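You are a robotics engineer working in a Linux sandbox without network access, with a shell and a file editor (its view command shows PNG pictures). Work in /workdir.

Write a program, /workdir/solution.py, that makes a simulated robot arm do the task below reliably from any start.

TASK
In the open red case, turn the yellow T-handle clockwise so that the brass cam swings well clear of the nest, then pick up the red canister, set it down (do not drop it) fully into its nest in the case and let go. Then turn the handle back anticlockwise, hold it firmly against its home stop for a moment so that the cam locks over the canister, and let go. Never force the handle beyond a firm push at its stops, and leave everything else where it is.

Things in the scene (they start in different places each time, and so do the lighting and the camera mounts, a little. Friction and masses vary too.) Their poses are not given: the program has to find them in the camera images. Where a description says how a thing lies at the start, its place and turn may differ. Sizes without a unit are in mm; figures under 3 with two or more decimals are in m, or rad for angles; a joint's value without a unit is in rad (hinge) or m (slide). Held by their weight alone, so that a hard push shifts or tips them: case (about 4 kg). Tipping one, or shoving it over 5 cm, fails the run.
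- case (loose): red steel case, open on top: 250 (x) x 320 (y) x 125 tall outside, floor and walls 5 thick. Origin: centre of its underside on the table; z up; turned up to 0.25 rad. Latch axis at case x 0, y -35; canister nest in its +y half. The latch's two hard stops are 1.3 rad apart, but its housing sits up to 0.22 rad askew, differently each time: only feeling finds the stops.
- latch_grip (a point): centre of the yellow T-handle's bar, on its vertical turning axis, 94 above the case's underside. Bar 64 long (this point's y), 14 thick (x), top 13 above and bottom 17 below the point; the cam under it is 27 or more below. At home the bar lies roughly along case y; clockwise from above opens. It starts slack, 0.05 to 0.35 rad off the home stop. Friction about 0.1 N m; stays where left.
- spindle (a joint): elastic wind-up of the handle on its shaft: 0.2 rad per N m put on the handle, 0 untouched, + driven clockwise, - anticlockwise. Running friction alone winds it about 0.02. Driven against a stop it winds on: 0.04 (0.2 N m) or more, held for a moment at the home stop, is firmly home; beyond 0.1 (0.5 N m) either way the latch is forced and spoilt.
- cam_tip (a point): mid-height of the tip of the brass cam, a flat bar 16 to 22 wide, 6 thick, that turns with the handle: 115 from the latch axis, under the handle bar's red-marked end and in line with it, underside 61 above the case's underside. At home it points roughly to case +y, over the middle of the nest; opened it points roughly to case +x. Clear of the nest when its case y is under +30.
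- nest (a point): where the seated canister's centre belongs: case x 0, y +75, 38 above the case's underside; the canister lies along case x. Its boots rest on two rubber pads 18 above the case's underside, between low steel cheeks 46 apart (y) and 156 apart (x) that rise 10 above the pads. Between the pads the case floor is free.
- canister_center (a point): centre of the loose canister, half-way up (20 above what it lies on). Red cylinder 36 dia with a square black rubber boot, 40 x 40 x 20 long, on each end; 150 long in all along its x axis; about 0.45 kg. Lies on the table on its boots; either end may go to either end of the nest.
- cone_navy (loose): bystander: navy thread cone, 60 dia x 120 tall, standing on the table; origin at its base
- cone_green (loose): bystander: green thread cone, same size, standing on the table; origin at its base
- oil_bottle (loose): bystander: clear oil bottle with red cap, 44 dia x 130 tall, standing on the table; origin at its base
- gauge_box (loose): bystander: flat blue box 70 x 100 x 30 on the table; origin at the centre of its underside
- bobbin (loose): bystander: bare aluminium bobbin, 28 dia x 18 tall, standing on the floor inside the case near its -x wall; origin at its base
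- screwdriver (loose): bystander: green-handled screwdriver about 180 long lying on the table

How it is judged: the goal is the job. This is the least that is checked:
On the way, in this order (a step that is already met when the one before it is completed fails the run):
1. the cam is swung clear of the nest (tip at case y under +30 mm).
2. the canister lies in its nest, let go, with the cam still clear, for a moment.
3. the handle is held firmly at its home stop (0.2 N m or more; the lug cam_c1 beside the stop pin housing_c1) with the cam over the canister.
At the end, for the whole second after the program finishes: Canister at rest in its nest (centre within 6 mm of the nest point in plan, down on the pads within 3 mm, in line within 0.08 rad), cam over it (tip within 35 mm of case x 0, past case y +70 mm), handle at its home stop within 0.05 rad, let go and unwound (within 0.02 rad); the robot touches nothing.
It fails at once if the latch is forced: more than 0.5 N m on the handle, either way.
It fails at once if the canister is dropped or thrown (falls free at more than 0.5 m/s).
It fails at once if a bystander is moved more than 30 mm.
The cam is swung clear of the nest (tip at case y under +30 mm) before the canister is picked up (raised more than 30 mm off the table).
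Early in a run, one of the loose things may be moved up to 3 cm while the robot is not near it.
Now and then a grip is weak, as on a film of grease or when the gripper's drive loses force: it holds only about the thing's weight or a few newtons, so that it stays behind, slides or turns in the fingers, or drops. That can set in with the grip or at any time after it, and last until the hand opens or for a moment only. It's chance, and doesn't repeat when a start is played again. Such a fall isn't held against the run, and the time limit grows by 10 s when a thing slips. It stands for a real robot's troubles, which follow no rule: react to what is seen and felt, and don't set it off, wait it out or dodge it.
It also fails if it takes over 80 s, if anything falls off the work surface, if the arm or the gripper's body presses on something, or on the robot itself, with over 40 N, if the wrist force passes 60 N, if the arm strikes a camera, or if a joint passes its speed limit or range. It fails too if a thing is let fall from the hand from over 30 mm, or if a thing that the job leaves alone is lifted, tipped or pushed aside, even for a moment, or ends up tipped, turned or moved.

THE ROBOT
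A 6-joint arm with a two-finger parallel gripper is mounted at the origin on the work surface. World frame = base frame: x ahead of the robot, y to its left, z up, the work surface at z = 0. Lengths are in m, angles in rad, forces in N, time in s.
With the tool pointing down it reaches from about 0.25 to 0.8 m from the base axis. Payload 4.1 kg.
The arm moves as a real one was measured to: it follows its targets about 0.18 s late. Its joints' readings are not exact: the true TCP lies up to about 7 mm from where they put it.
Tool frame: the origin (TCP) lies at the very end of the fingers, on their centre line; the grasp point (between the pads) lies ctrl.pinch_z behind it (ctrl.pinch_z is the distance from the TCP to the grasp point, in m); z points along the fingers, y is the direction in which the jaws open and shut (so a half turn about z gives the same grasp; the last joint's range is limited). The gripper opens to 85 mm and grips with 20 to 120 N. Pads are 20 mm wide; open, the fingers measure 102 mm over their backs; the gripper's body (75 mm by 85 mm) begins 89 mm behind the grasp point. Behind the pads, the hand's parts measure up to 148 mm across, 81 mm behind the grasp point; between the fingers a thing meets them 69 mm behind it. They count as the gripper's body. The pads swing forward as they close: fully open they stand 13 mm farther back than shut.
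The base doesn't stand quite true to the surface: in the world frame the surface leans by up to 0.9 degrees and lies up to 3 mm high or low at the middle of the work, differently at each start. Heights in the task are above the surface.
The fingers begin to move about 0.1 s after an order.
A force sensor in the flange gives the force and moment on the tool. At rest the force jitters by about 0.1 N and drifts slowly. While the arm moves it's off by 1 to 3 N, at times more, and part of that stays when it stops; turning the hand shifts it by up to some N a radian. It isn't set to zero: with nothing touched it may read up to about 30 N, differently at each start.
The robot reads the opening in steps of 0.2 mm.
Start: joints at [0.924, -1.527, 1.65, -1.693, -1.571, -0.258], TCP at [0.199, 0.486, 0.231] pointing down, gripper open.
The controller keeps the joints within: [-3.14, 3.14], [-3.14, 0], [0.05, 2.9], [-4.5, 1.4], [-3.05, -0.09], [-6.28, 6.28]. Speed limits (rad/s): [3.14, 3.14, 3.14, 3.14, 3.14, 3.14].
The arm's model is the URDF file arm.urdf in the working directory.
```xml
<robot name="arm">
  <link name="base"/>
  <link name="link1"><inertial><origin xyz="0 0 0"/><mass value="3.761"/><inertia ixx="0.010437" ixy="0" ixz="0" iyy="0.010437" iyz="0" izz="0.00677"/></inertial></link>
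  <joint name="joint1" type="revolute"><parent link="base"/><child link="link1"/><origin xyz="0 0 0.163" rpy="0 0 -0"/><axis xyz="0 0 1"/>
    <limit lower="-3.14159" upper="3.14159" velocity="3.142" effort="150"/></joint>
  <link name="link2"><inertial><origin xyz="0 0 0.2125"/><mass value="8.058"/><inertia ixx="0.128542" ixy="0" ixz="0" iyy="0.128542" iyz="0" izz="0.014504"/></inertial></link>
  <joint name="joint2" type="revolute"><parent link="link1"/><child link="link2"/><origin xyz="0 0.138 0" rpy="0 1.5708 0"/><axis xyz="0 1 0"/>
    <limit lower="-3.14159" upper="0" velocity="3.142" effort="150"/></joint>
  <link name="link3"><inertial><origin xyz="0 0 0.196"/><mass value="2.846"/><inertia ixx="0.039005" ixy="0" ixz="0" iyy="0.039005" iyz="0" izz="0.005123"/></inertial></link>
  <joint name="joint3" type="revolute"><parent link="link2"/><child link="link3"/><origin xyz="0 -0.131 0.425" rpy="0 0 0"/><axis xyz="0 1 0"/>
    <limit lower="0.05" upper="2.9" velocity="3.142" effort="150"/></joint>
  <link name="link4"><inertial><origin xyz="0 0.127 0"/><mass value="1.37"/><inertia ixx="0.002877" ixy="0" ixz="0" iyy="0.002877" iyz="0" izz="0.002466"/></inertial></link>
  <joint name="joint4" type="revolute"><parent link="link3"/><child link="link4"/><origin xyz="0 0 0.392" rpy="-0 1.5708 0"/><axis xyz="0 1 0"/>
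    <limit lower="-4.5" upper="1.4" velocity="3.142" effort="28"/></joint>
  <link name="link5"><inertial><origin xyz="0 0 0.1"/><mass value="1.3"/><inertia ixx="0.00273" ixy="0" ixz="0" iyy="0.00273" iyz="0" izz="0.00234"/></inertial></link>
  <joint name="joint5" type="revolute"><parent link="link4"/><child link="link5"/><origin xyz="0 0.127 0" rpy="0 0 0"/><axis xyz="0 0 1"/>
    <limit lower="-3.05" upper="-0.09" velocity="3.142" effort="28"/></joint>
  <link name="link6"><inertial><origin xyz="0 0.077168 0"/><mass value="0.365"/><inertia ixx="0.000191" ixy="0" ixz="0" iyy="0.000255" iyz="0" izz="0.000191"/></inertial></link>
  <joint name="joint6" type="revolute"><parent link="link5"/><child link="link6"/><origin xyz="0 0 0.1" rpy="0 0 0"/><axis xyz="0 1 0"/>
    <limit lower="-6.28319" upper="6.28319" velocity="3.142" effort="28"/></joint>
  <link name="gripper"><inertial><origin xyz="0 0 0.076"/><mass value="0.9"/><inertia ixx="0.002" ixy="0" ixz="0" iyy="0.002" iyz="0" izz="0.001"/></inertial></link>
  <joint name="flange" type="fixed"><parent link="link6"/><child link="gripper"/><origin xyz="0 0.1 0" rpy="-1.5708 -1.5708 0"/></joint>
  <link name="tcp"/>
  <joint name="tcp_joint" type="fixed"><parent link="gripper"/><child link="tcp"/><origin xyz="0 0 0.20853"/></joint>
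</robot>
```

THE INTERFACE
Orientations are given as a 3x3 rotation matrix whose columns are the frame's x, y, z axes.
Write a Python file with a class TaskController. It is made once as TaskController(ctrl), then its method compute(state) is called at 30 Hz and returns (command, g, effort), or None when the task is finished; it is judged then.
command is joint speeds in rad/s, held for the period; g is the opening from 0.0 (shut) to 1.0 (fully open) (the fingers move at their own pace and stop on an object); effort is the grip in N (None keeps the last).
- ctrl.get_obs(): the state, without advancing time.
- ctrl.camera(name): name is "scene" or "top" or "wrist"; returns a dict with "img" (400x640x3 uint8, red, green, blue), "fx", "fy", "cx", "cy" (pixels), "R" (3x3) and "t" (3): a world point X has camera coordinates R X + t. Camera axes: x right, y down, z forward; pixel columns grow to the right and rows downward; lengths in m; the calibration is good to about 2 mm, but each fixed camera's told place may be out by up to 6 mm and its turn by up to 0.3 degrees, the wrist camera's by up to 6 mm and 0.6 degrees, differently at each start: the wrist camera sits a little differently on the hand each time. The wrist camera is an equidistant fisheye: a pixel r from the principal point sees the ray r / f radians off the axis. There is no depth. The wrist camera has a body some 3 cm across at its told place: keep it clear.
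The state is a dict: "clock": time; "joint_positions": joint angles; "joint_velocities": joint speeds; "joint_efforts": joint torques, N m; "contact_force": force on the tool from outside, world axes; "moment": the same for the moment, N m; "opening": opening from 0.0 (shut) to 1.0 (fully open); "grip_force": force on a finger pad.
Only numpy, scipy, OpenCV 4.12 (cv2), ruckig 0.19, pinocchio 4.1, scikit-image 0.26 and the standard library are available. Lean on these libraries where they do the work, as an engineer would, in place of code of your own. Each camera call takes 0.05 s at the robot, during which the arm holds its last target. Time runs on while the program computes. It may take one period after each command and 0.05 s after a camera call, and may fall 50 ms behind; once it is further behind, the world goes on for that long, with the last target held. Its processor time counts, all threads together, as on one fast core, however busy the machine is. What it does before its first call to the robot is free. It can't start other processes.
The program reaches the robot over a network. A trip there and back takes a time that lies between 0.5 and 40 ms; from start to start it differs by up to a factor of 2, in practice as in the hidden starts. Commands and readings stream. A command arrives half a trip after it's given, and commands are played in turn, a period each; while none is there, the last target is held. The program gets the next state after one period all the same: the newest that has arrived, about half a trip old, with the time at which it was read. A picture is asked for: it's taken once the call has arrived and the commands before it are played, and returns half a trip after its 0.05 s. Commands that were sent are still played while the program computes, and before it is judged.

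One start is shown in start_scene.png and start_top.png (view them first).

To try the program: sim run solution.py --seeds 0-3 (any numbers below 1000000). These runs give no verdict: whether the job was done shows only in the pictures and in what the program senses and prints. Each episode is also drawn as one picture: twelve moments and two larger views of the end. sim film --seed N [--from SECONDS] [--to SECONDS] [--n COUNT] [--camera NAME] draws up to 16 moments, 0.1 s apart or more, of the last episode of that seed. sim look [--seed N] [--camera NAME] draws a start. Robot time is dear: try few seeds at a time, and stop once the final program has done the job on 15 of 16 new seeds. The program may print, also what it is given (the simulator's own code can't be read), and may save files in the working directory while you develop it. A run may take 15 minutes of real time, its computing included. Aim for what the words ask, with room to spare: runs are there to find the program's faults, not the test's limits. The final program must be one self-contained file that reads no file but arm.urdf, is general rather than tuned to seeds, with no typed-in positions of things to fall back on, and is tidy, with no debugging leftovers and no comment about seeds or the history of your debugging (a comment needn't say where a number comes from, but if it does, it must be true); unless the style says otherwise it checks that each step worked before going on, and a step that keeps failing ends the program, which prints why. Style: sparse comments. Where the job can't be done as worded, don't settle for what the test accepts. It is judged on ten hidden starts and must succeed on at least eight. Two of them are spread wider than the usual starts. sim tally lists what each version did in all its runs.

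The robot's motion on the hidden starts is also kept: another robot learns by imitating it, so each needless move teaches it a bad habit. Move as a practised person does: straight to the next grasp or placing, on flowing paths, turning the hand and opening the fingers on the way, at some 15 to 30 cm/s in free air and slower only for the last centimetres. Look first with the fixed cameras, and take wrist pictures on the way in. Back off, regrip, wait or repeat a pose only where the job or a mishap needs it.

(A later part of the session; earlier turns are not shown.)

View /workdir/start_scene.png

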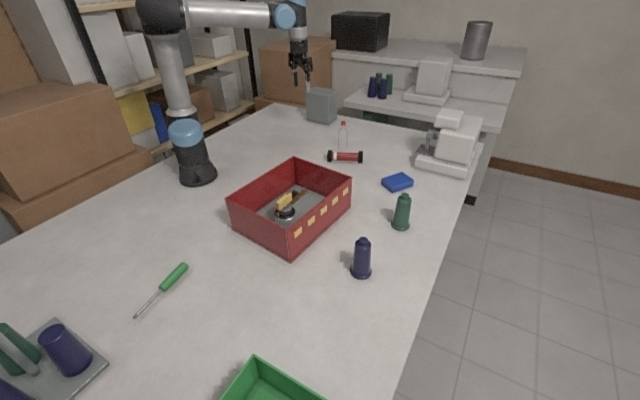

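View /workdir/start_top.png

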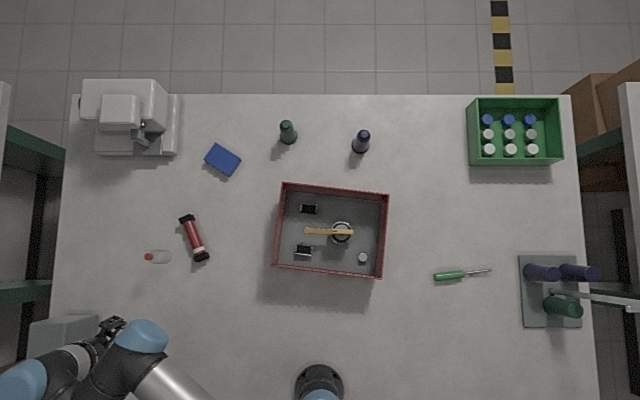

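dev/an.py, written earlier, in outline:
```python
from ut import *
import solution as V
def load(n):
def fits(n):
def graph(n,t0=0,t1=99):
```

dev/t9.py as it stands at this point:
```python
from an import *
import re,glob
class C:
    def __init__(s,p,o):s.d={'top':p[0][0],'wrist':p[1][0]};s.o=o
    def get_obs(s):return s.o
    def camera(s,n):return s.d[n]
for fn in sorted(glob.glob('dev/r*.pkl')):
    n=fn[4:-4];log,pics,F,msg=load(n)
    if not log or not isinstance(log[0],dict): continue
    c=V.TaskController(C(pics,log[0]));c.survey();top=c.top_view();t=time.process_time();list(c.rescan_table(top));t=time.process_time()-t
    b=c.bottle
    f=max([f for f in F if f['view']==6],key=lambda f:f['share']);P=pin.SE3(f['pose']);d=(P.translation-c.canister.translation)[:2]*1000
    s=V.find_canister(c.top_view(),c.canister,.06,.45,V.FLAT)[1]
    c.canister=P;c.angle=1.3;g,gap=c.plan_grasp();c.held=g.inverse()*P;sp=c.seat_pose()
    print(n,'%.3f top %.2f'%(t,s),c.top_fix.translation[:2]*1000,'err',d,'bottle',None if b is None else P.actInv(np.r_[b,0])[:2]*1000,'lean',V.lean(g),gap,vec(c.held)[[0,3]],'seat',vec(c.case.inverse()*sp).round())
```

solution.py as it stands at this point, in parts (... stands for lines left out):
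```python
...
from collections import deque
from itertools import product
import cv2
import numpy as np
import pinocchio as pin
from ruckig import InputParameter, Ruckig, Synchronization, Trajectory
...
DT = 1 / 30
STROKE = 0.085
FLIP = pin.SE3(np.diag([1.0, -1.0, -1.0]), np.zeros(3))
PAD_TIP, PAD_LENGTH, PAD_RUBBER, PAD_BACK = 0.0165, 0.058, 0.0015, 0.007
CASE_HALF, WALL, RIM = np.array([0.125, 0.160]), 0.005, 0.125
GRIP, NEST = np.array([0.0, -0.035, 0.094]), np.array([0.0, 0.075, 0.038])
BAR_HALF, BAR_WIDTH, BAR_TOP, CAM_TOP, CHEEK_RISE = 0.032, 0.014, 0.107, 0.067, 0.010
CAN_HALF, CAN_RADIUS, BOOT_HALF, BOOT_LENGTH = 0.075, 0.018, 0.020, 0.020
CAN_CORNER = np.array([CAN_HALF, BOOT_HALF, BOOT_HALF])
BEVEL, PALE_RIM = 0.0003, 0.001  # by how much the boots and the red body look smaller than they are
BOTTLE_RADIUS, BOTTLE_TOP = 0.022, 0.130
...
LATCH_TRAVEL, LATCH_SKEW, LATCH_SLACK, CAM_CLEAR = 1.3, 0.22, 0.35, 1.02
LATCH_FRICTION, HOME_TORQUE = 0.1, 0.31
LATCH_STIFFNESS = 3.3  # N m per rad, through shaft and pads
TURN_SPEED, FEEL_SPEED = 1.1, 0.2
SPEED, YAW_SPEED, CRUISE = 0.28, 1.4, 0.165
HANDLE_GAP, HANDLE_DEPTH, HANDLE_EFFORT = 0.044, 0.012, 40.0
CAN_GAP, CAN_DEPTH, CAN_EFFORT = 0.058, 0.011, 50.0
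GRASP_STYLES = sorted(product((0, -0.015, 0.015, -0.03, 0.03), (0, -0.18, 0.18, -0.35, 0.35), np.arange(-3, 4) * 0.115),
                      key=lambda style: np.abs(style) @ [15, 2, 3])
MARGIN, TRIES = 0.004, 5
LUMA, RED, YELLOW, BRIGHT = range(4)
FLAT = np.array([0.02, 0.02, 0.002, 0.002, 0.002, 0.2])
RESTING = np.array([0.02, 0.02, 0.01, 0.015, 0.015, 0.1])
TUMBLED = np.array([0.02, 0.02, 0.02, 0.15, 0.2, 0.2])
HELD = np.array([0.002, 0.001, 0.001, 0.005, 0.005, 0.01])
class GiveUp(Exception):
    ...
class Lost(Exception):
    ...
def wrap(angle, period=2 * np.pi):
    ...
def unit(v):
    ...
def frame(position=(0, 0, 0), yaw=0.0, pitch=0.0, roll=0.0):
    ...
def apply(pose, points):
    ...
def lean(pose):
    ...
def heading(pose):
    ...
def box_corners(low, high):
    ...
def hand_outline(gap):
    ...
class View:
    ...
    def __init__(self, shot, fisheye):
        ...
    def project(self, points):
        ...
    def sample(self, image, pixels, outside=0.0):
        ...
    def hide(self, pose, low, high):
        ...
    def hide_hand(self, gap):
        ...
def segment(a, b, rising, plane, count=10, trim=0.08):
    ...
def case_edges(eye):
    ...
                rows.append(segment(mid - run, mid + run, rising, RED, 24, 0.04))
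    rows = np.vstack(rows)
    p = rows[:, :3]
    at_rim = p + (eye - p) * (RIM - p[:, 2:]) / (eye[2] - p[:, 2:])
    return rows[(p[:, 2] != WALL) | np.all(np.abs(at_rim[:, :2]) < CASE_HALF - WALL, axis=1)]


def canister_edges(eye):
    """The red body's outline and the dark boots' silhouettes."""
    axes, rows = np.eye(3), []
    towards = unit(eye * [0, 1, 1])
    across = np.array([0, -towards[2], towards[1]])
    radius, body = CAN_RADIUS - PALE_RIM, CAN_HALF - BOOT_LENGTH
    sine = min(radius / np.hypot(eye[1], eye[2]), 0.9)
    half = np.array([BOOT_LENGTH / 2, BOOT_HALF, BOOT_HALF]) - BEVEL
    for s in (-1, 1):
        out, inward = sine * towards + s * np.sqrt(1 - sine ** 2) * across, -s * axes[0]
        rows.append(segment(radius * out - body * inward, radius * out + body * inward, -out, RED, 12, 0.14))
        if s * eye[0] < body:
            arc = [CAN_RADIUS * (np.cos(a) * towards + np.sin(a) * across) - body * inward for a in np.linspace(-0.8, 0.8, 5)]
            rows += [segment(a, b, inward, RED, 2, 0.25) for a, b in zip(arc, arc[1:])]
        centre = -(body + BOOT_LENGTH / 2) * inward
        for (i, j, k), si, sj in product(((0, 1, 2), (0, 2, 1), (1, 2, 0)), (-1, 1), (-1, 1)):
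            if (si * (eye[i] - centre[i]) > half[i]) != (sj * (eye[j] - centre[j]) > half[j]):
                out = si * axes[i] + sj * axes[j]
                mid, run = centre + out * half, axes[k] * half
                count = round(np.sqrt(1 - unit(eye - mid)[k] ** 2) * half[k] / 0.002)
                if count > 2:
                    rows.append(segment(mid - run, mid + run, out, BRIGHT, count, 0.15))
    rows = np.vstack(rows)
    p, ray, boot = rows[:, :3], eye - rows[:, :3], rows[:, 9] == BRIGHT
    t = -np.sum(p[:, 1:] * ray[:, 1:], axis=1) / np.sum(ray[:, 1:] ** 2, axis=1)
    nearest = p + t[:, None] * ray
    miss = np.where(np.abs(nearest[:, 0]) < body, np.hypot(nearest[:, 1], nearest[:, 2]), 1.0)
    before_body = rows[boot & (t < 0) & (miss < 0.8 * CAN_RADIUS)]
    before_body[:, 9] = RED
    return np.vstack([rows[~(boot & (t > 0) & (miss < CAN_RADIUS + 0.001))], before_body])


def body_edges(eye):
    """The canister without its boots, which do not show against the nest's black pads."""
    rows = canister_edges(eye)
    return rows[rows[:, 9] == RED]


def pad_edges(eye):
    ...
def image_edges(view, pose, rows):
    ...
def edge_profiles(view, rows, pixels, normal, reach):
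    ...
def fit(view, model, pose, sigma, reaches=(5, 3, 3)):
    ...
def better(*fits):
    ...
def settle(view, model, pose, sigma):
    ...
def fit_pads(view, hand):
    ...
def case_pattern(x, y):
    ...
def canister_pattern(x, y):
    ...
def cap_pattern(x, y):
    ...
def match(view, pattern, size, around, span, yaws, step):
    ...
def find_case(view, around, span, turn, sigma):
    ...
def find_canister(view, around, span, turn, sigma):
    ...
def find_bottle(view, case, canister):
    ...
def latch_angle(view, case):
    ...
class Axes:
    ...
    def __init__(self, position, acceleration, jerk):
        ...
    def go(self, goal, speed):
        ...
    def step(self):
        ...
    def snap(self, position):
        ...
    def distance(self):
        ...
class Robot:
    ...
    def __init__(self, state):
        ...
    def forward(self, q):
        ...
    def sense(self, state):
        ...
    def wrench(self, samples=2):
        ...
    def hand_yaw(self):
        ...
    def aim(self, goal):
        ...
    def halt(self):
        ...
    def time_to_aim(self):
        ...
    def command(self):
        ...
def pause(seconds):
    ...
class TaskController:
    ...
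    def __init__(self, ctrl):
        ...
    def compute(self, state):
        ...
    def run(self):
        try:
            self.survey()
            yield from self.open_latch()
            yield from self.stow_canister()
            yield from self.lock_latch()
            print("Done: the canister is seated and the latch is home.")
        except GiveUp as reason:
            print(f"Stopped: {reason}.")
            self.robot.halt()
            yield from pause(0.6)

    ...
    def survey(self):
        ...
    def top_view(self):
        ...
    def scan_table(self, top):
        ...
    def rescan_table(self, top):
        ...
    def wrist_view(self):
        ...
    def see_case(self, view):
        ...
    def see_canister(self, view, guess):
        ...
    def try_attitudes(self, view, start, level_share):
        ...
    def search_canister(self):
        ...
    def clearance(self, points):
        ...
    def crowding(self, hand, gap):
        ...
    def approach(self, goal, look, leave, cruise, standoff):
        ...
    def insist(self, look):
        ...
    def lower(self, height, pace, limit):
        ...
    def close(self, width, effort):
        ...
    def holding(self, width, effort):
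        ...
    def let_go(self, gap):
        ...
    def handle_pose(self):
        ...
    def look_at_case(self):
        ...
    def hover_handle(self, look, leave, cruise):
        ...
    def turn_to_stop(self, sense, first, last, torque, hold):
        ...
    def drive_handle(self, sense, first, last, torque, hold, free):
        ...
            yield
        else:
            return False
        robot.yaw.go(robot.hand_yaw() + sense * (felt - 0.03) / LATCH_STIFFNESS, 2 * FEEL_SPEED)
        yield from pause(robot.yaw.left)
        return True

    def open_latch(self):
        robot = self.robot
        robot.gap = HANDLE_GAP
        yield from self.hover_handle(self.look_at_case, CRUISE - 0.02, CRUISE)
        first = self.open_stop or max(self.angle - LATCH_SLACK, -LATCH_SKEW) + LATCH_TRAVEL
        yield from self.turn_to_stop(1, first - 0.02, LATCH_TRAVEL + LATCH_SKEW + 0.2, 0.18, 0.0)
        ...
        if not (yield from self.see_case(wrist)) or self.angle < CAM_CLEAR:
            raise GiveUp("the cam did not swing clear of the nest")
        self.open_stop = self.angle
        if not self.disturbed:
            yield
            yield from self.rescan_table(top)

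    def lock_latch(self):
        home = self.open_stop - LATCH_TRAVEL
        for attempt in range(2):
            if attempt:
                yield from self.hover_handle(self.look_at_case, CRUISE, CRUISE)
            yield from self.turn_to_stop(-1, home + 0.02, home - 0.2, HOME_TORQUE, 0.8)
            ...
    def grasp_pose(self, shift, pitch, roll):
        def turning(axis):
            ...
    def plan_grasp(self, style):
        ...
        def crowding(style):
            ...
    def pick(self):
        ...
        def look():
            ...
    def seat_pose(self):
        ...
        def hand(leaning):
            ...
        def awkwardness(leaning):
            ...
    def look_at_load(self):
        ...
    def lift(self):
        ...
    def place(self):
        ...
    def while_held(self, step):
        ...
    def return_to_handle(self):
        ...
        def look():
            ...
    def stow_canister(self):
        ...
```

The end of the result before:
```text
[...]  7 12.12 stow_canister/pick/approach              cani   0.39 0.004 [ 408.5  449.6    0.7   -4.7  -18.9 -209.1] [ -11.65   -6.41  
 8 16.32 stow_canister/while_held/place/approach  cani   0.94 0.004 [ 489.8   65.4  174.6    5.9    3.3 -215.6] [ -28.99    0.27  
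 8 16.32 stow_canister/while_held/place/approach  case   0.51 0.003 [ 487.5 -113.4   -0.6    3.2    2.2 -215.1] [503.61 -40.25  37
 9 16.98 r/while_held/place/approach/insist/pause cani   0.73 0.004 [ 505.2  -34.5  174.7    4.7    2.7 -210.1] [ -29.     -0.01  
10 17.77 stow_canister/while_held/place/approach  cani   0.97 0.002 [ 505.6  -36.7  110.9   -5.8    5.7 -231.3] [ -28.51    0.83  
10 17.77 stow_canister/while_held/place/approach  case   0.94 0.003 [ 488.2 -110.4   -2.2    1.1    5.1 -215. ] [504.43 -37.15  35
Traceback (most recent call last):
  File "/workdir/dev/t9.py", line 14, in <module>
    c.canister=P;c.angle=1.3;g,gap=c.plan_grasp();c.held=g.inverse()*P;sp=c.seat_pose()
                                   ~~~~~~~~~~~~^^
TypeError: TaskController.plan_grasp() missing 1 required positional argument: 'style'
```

```bash
cd /workdir; python - <<'E'
import sys;sys.path.insert(0,'dev')
from an import *
def g2(n,a,b):
    im=graph(n,a,b);return np.vstack([im[320:480],im[640:]])
cv2.imwrite('dev/g.png',np.vstack([g2('r514875',21,32),g2('r549460',18,25)]))
cut=lambda L:[im[60:760,200:900] for im in L]
tile(cut(views('r963571',[8,9],2)+views('r837921',[8,9],2)+views('r062035',[7,8],2)),3)
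for n in('r963571','r837921'):
    log,pics,F,msg=load(n)
    for f in F:
        if f['model']=='canister_edges' and f['view'] in(1,5,7,8,9):print(n,f['view'],'%.2f'%f['share'],vec((pin.SE3(f['hand']).inverse() if f['view']>6 else V.frame())*pin.SE3(f['pose'])))
E
```

View /workdir/dev/g.png

View /workdir/dev/m.png

```text
r963571 1 1.00 [ 395.18  258.86   10.14   -2.32    2.58 1101.69]
r963571 5 0.69 [ 385.45  230.86   19.69    0.06    0.08 1104.85]
r963571 5 0.69 [ 385.46  230.85   19.69    0.06    0.08 1104.67]
r963571 5 0.72 [ 385.46  230.87   19.68    0.05    0.08 1104.75]
r963571 5 0.69 [ 385.45  230.84   19.71    0.06    0.08 1104.74]
r963571 5 0.72 [ 385.46  230.86   19.68    0.06    0.08 1104.65]
r963571 5 0.69 [ 385.46  230.85   19.7     0.06    0.08 1104.78]
r963571 7 0.93 [ -2.2   -1.21 -75.21  11.73  -1.7   -0.96]
r963571 8 0.90 [ 0.18  0.49 10.92 13.73 -5.28 -6.41]
r963571 9 0.63 [-0.16  1.08 10.48 15.11 -0.19 -5.24]
r963571 9 0.74 [ -0.4    1.56   8.25  25.03   0.96 -10.27]
r963571 9 0.61 [  2.67  -2.45  23.42  20.55 -35.64 -26.86]
r963571 9 0.32 [  7.52   0.33  22.55   9.42  -7.07 -68.2 ]
r963571 9 0.07 [ -7.49   0.77  11.3   23.24  -2.92 -13.47]
r963571 9 0.45 [  3.05   5.33  30.7   14.04 -19.74  -6.44]
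r963571 9 0.42 [  2.73  -3.69  24.49  25.3  -34.75 -13.14]
r837921 1 0.95 [486.04 287.1   13.3   -3.11   4.79 829.39]
r837921 5 0.90 [501.76 274.53  18.66   0.08   0.15 818.27]
r837921 7 0.97 [ -1.55  -1.47 -78.07  11.96   8.76   5.07]
r837921 8 1.00 [-0.66  2.4   8.83 16.35 18.21  7.61]
r837921 9 0.77 [-0.88  3.58  8.21 18.6  24.62 -1.23]
```

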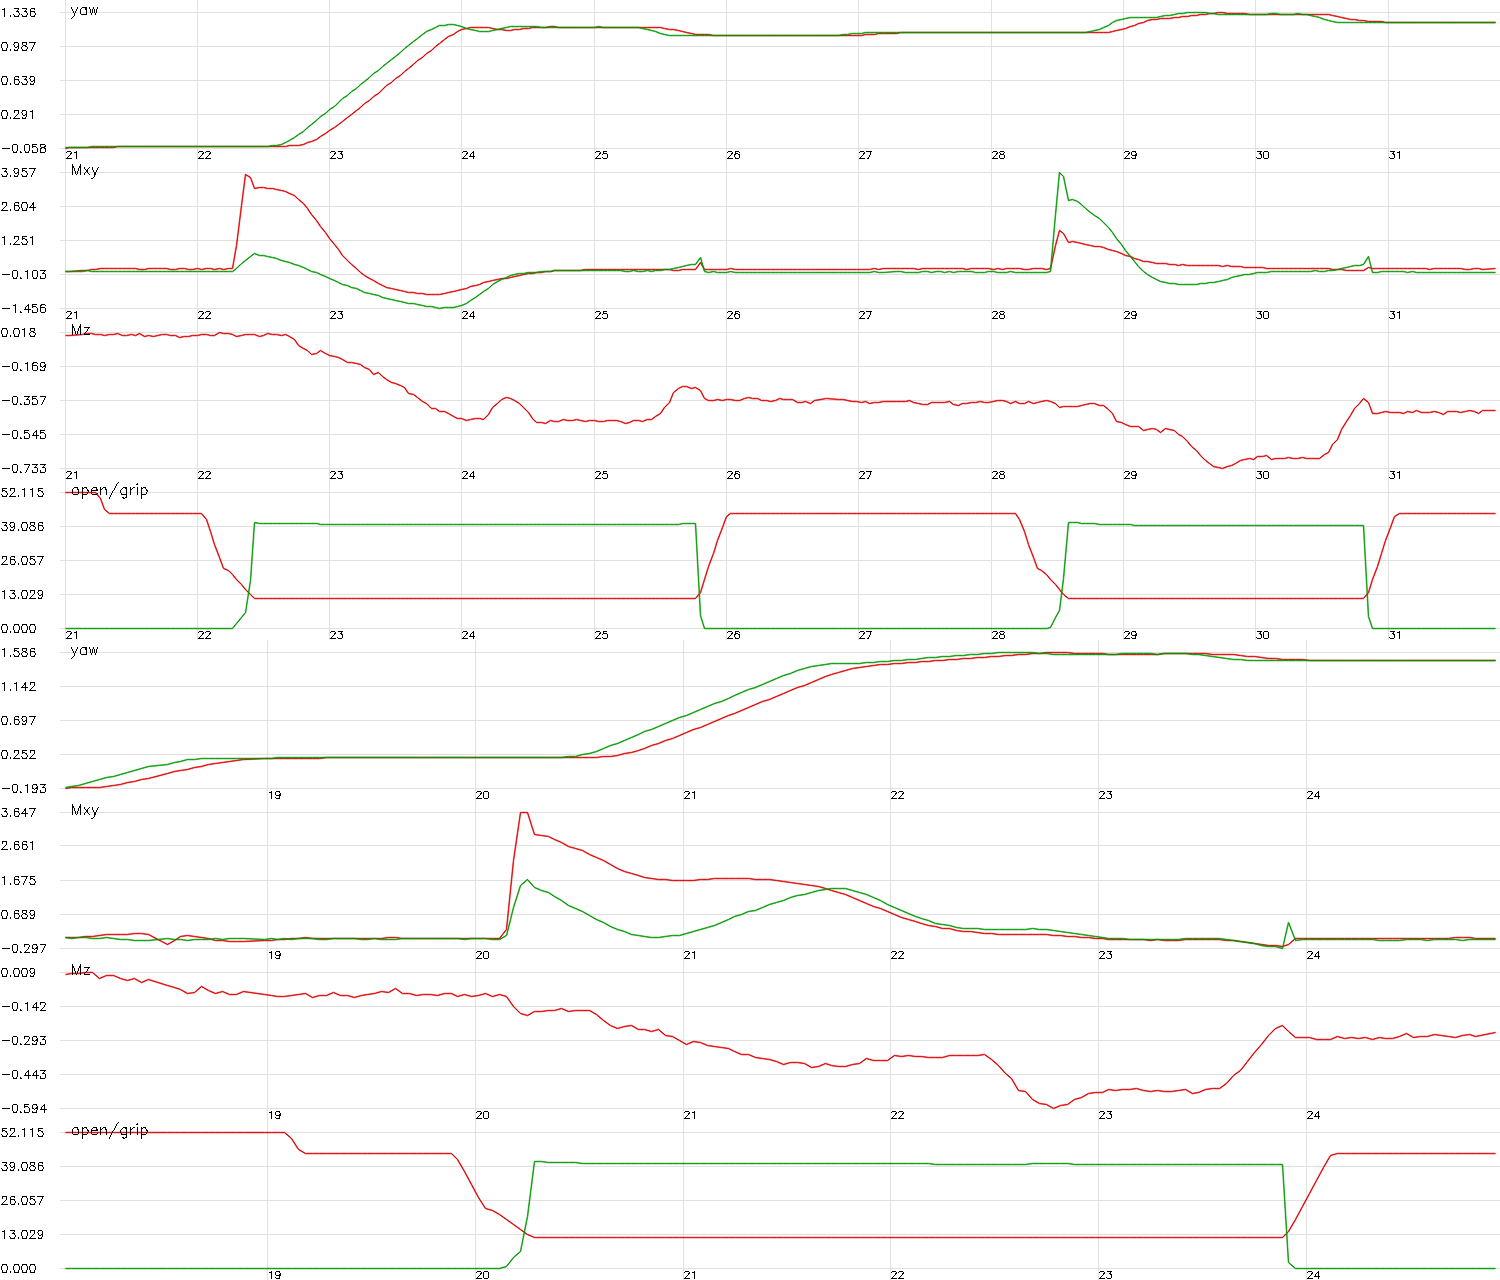

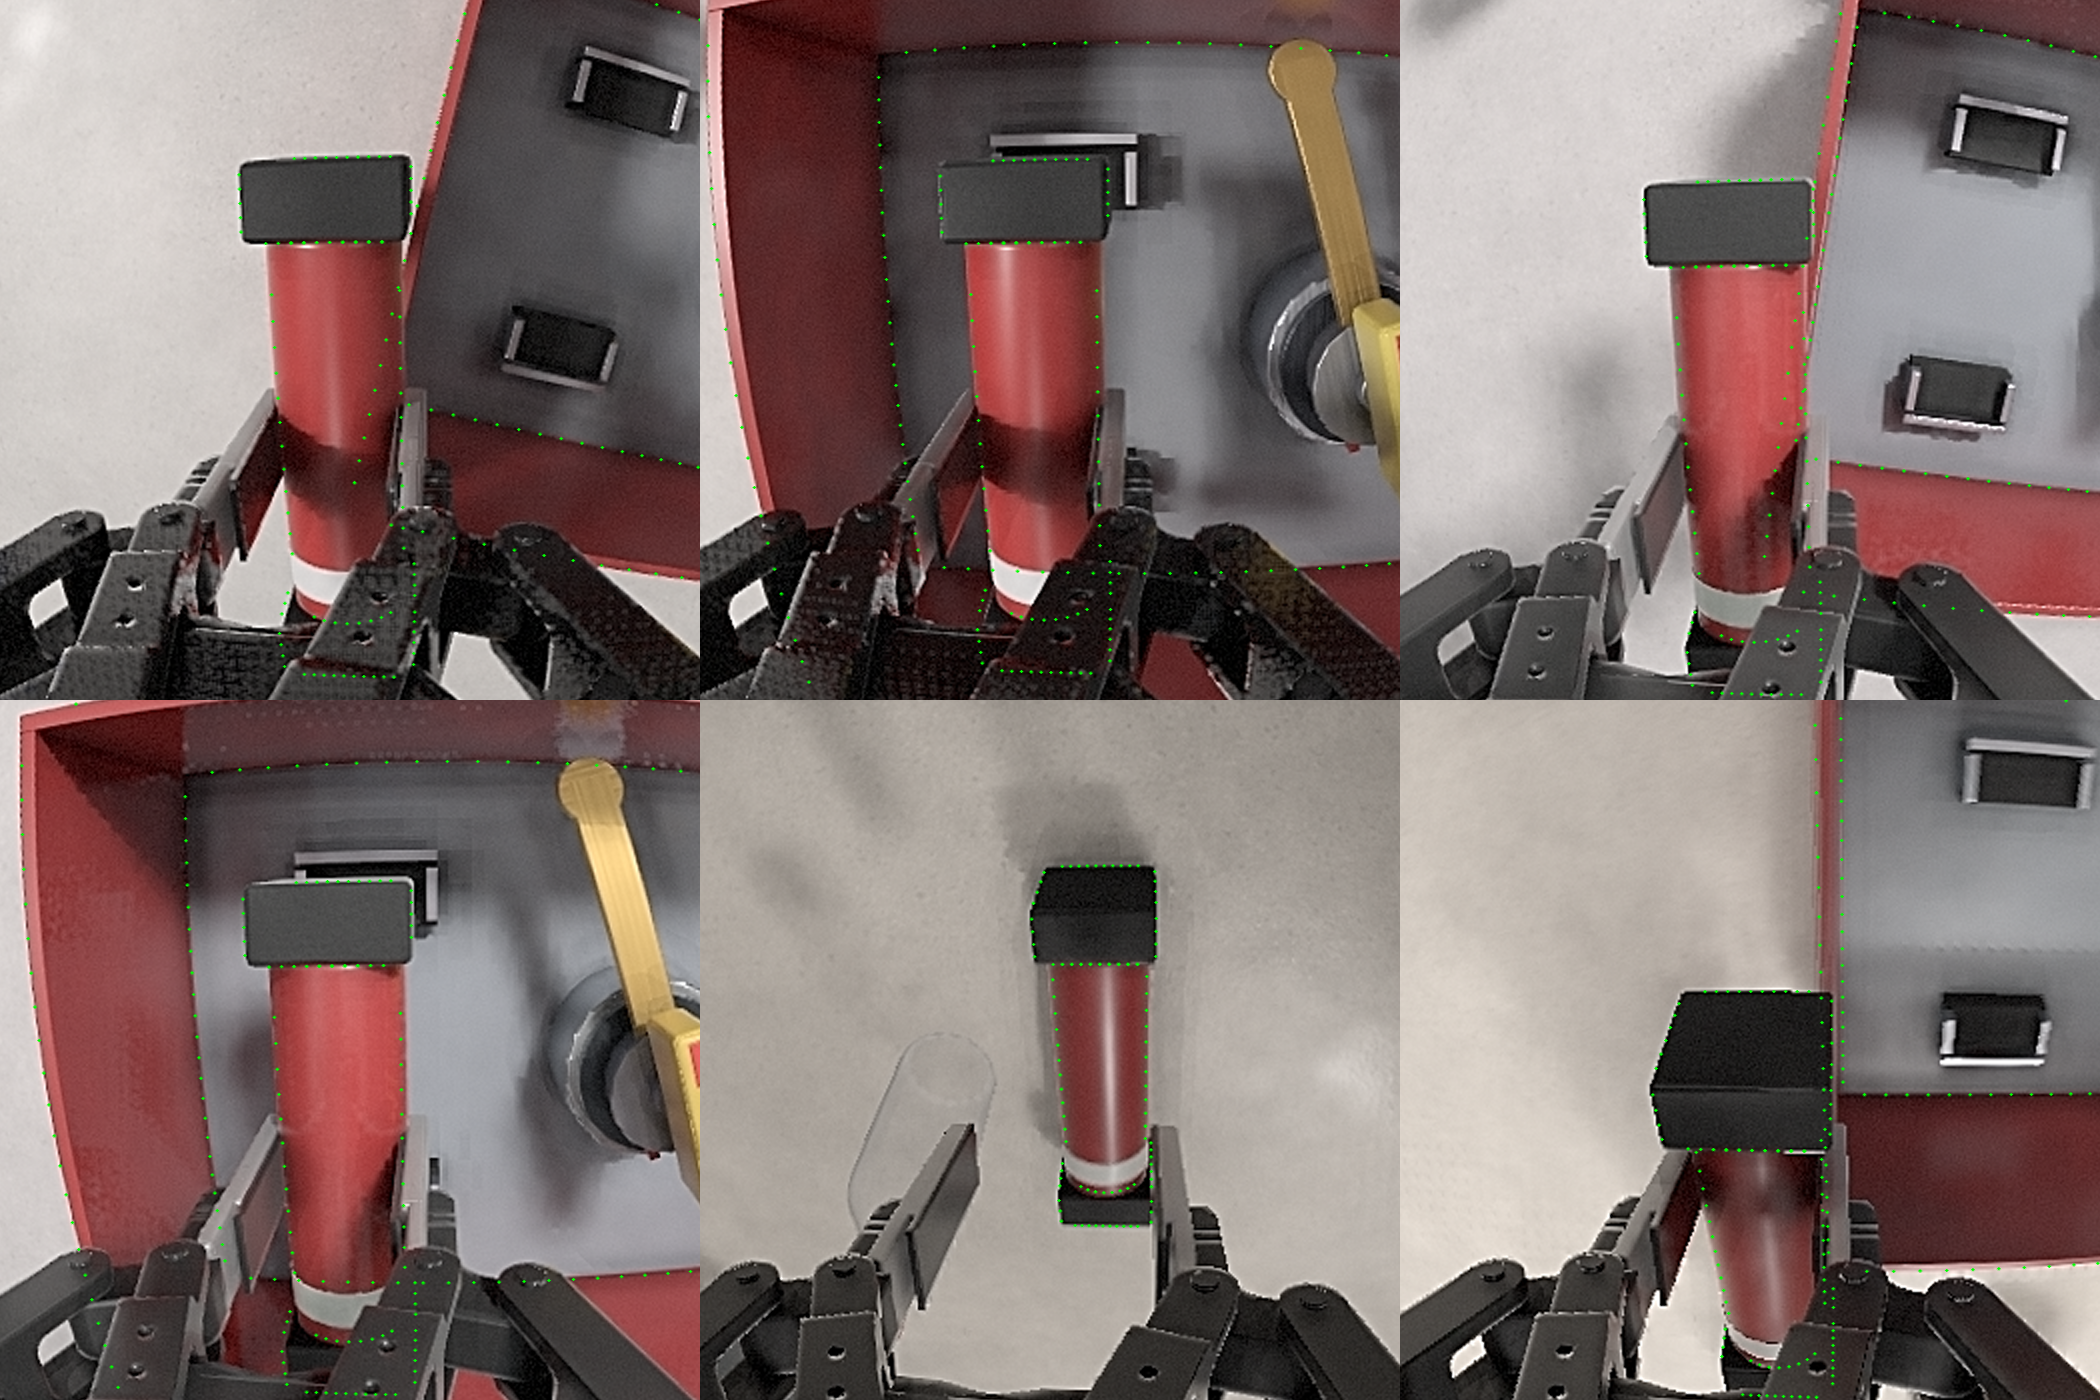

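```bash
cd /workdir; cat > dev/t10.py <<'E'
from an import *
import glob
ims=[];G=[]
for fn in sorted(glob.glob('dev/r*.pkl')):
    n=fn[4:-4];log,pics,F,msg=load(n);A=lambda k:np.array([l[k] for l in log])
    tag=A('tag');M=A('moment');yaw=np.unwrap([V.heading(fk(q)*V.FLIP) for q in A('joint_positions')]);q6=A('joint_positions')[:,5]
    free=(A('grip_force')==0)&(A('opening')>.45);free[1:]&=free[:-1]
    out=[]
    for X in (np.c_[yaw],np.c_[q6],np.c_[np.sin(yaw),np.cos(yaw)],np.c_[np.sin(q6),np.cos(q6)]):
        X=np.c_[X,np.ones(len(X))][free];c=np.linalg.lstsq(X,M[free],rcond=None)[0];r=M[free]-X@c;out.append('%s sd %.3f'%(c[:-1,2],r[:,2].std()))
    f=F[0];T=fk(log[0]['joint_positions'])*V.FLIP
    i=np.where(['lock_latch' in x and 'close' in x for x in tag])[0];i0=np.where(['open_latch' in x and 'close' in x for x in tag])[0]
    my=lambda i:(M[i[0]+14]-M[i[0]])[:2]@[np.cos(yaw[i[0]]),np.sin(yaw[i[0]])]
    h=[f for f in F if 'place' in pics[f['view']][3] and f['model']=='canister_edges'][0]
    print(n,*out,'|',vec(T.inverse()*pin.SE3(f['pose'])).round(1),'%.2f'%f['share'],'M %.1f %.1f'%(my(i0),my(i)),'heldy %.1f'%vec(pin.SE3(h['hand']).inverse()*pin.SE3(h['pose']))[1])
    if n in('r514875','r549460','r837921','r593345','r214054','r963571'):
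        v=V.View(pics[1][0],True);ims.append(draw(V,pics[1][0]['img'],v,[(V.pad_edges,pin.SE3(f['pose']))],3,(130,220,420,355)))
        im=np.full((300,600,3),255,'u1')
        for y,m,fr in zip(yaw,M[:,2]-M[0,2],free):cv2.circle(im,(int(300+y*160),int(150-m*250)),1,(0,0,0) if fr else (0,0,255),-1)
        cv2.putText(im,n,(5,20),0,.6,(0,0,0));G.append(im)
tile(ims,2);tile(G,3,'dev/g.png')
E
python dev/t10.py
```

View /workdir/dev/g.png

View /workdir/dev/m.png

```text
r018231 [-0.09] sd 0.022 [0.06] sd 0.046 [0.07 0.3 ] sd 0.008 [0.02 0.1 ] sd 0.040 | [ 4.3 -0.7  3.  -2.6 -1.4 -3. ] 0.81 M -0.0 0.9 heldy 0.1
r018570 [0.08] sd 0.080 [-0.05] sd 0.096 [ 0.06 -0.27] sd 0.009 [-0.09 -0.15] sd 0.067 | [ 0.3 -3.1  3.7  2.1 -3.2  3.6] 0.84 M -0.3 0.5 heldy 0.3
r056087 [0.14] sd 0.043 [-0.08] sd 0.072 [0.37 0.15] sd 0.011 [-0.3   0.05] sd 0.060 | [ 5.1 -2.9 -3.2 -0.5 -1.7 -4.3] 0.97 M -0.3 0.2 heldy 0.4
r062035 [0.01] sd 0.015 [-0.01] sd 0.015 [0.12 0.17] sd 0.011 [-0.02  0.  ] sd 0.015 | [-2.6 -2.3  3.2 -0.6 -2.7 -1.3] 0.61 M 0.3 0.6 heldy 0.3
r092178 [0.06] sd 0.012 [-0.04] sd 0.021 [-0.05 -0.11] sd 0.006 [ 0.03 -0.07] sd 0.017 | [-1.7 -2.6  0.5  2.4 -2.6  2.3] 0.79 M -0.3 -0.3 heldy -0.0
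r105622 [-0.02] sd 0.008 [0.02] sd 0.008 [-0.03 -0.02] sd 0.006 [ 0.02 -0.01] sd 0.006 | [-3.5 -2.4 -1.7 -2.3 -2.3 -2. ] 0.87 M 0.1 1.0 heldy 0.1
r168626 [-0.11] sd 0.007 [0.06] sd 0.041 [-0.05  0.11] sd 0.006 [-0.09  0.08] sd 0.036 | [ 1.1 -4.   0.7 -1.5 -0.9  0.8] 0.92 M -0.4 0.3 heldy 0.2
r214054 [-0.19] sd 0.011 [0.13] sd 0.070 [-0.06  0.2 ] sd 0.006 [0.04 0.15] sd 0.068 | [ 0.8 -1.4  2.   5.7 -5.1  3.3] 0.46 M 2.2 2.1 heldy -1.7
r215601 [0.06] sd 0.007 [-0.04] sd 0.017 [-0.   -0.07] sd 0.006 [ 0.03 -0.06] sd 0.016 | [-0.8  0.6  0.4 -0.9 -5.3 -1.2] 0.79 M 1.0 1.9 heldy -0.3
r299943 [-0.03] sd 0.018 [0.03] sd 0.016 [-0.05 -0.05] sd 0.006 [ 0.04 -0.03] sd 0.007 | [ 1.7 -1.5 -5.  -1.8 -1.4  3.2] 0.88 M -0.6 -0.8 heldy 1.2
r312063 [-0.01] sd 0.005 [0.01] sd 0.007 [-0.03 -0.01] sd 0.005 [ 0.02 -0.  ] sd 0.007 | [ 1.1 -1.4  2.1  3.6 -1.9 -0.2] 0.84 M -0.5 0.8 heldy 0.4
r319021 [-0.] sd 0.006 [0.] sd 0.006 [-0.02 -0.03] sd 0.006 [0.   0.01] sd 0.006 | [-2.2 -3.   1.9  3.4  0.7  2.7] 0.90 M -1.2 -0.3 heldy 0.3
r513131 [-0.01] sd 0.009 [0.] sd 0.012 [0.04 0.07] sd 0.005 [-0.02  0.01] sd 0.011 | [-4.1 -3.5 -3.3 -2.5 -2.2 -3.1] 0.92 M 1.5 2.9 heldy -0.1
r514875 [-0.01] sd 0.159 [-0.01] sd 0.159 [-0.12  0.47] sd 0.008 [0.09 0.26] sd 0.096 | [-0.8 -2.1  4.  -0.5 -4.6 -1.9] 0.46 M 3.6 3.6 heldy -2.0
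r524804 [0.04] sd 0.006 [-0.03] sd 0.014 [ 0.03 -0.04] sd 0.006 [-0.02 -0.03] sd 0.014 | [-1.8  2.7  0.3  2.1 -2.2  3.9] 0.92 M -0.7 0.8 heldy 0.8
r549460 [-0.17] sd 0.015 [0.09] sd 0.073 [-0.23  0.01] sd 0.009 [-0.03  0.12] sd 0.072 | [ 2.6 -1.8  0.5 -1.  -3.3  1.4] 0.50 M 3.3 3.9 heldy -1.6
r593345 [0.21] sd 0.010 [-0.14] sd 0.074 [ 0.21 -0.11] sd 0.009 [-0.08 -0.15] sd 0.073 | [-1.3 -2.2 -2.8  0.2 -3.7  4.5] 0.46 M 1.7 2.3 heldy -1.7
r655667 [0.1] sd 0.007 [-0.07] sd 0.038 [ 0.11 -0.04] sd 0.007 [-0.17  0.04] sd 0.036 | [ 1.3  4.2  3.3  4.1 -4.4  1.7] 0.79 M 0.3 2.4 heldy 0.7
r758106 [0.37] sd 0.009 [-0.31] sd 0.105 [ 0.39 -0.15] sd 0.007 [-0.35 -0.14] sd 0.100 | [-2.7  2.6 -3.2  2.   0.   3.9] 0.92 M -0.7 0.4 heldy -0.1
r768986 [0.09] sd 0.006 [-0.06] sd 0.030 [ 0.07 -0.06] sd 0.006 [-0.06 -0.05] sd 0.029 | [ 0.2  0.2  0.8  0.6 -3.   3.6] 0.87 M 0.1 0.8 heldy -0.2
r837921 [-0.05] sd 0.006 [0.03] sd 0.023 [-0.06  0.02] sd 0.005 [-0.02  0.04] sd 0.022 | [-1.7  2.6  0.2  3.2 -2.1  5.2] 0.46 M -0.6 -2.0 heldy 2.4
r838521 [0.2] sd 0.078 [-0.15] sd 0.113 [ 0.02 -0.44] sd 0.008 [-0.08 -0.27] sd 0.089 | [ 0.9 -4.6  1.7 -3.8 -2.1 -0.3] 0.92 M -0.1 0.2 heldy 0.1
r914015 [-0.05] sd 0.011 [0.03] sd 0.024 [0.   0.13] sd 0.005 [0.02 0.04] sd 0.022 | [ 0.   1.7 -0.3 -5.3  2.2 -6.5] 0.80 M -1.1 2.1 heldy 0.4
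r963571 [-0.02] sd 0.010 [0.02] sd 0.013 [0.03 0.07] sd 0.008 [-0.02  0.03] sd 0.012 | [ 5.4  3.3 -2.5  1.8 -0.1  3.3] 0.86 M -0.8 0.3 heldy 0.5
r982371 [-0.24] sd 0.027 [0.21] sd 0.092 [-0.37 -0.02] sd 0.010 [ 0.38 -0.02] sd 0.081 | [ 2.7 -0.7  3.3  4.4 -3.6  0.4] 0.79 M -0.3 0.0 heldy -0.0
r984381 [0.07] sd 0.017 [-0.06] sd 0.028 [0.11 0.04] sd 0.007 [-0.11  0.  ] sd 0.023 | [-2.5 -0.5  2.1  0.4 -3.9 -0.1] 0.79 M 0.4 0.6 heldy 0.2
```

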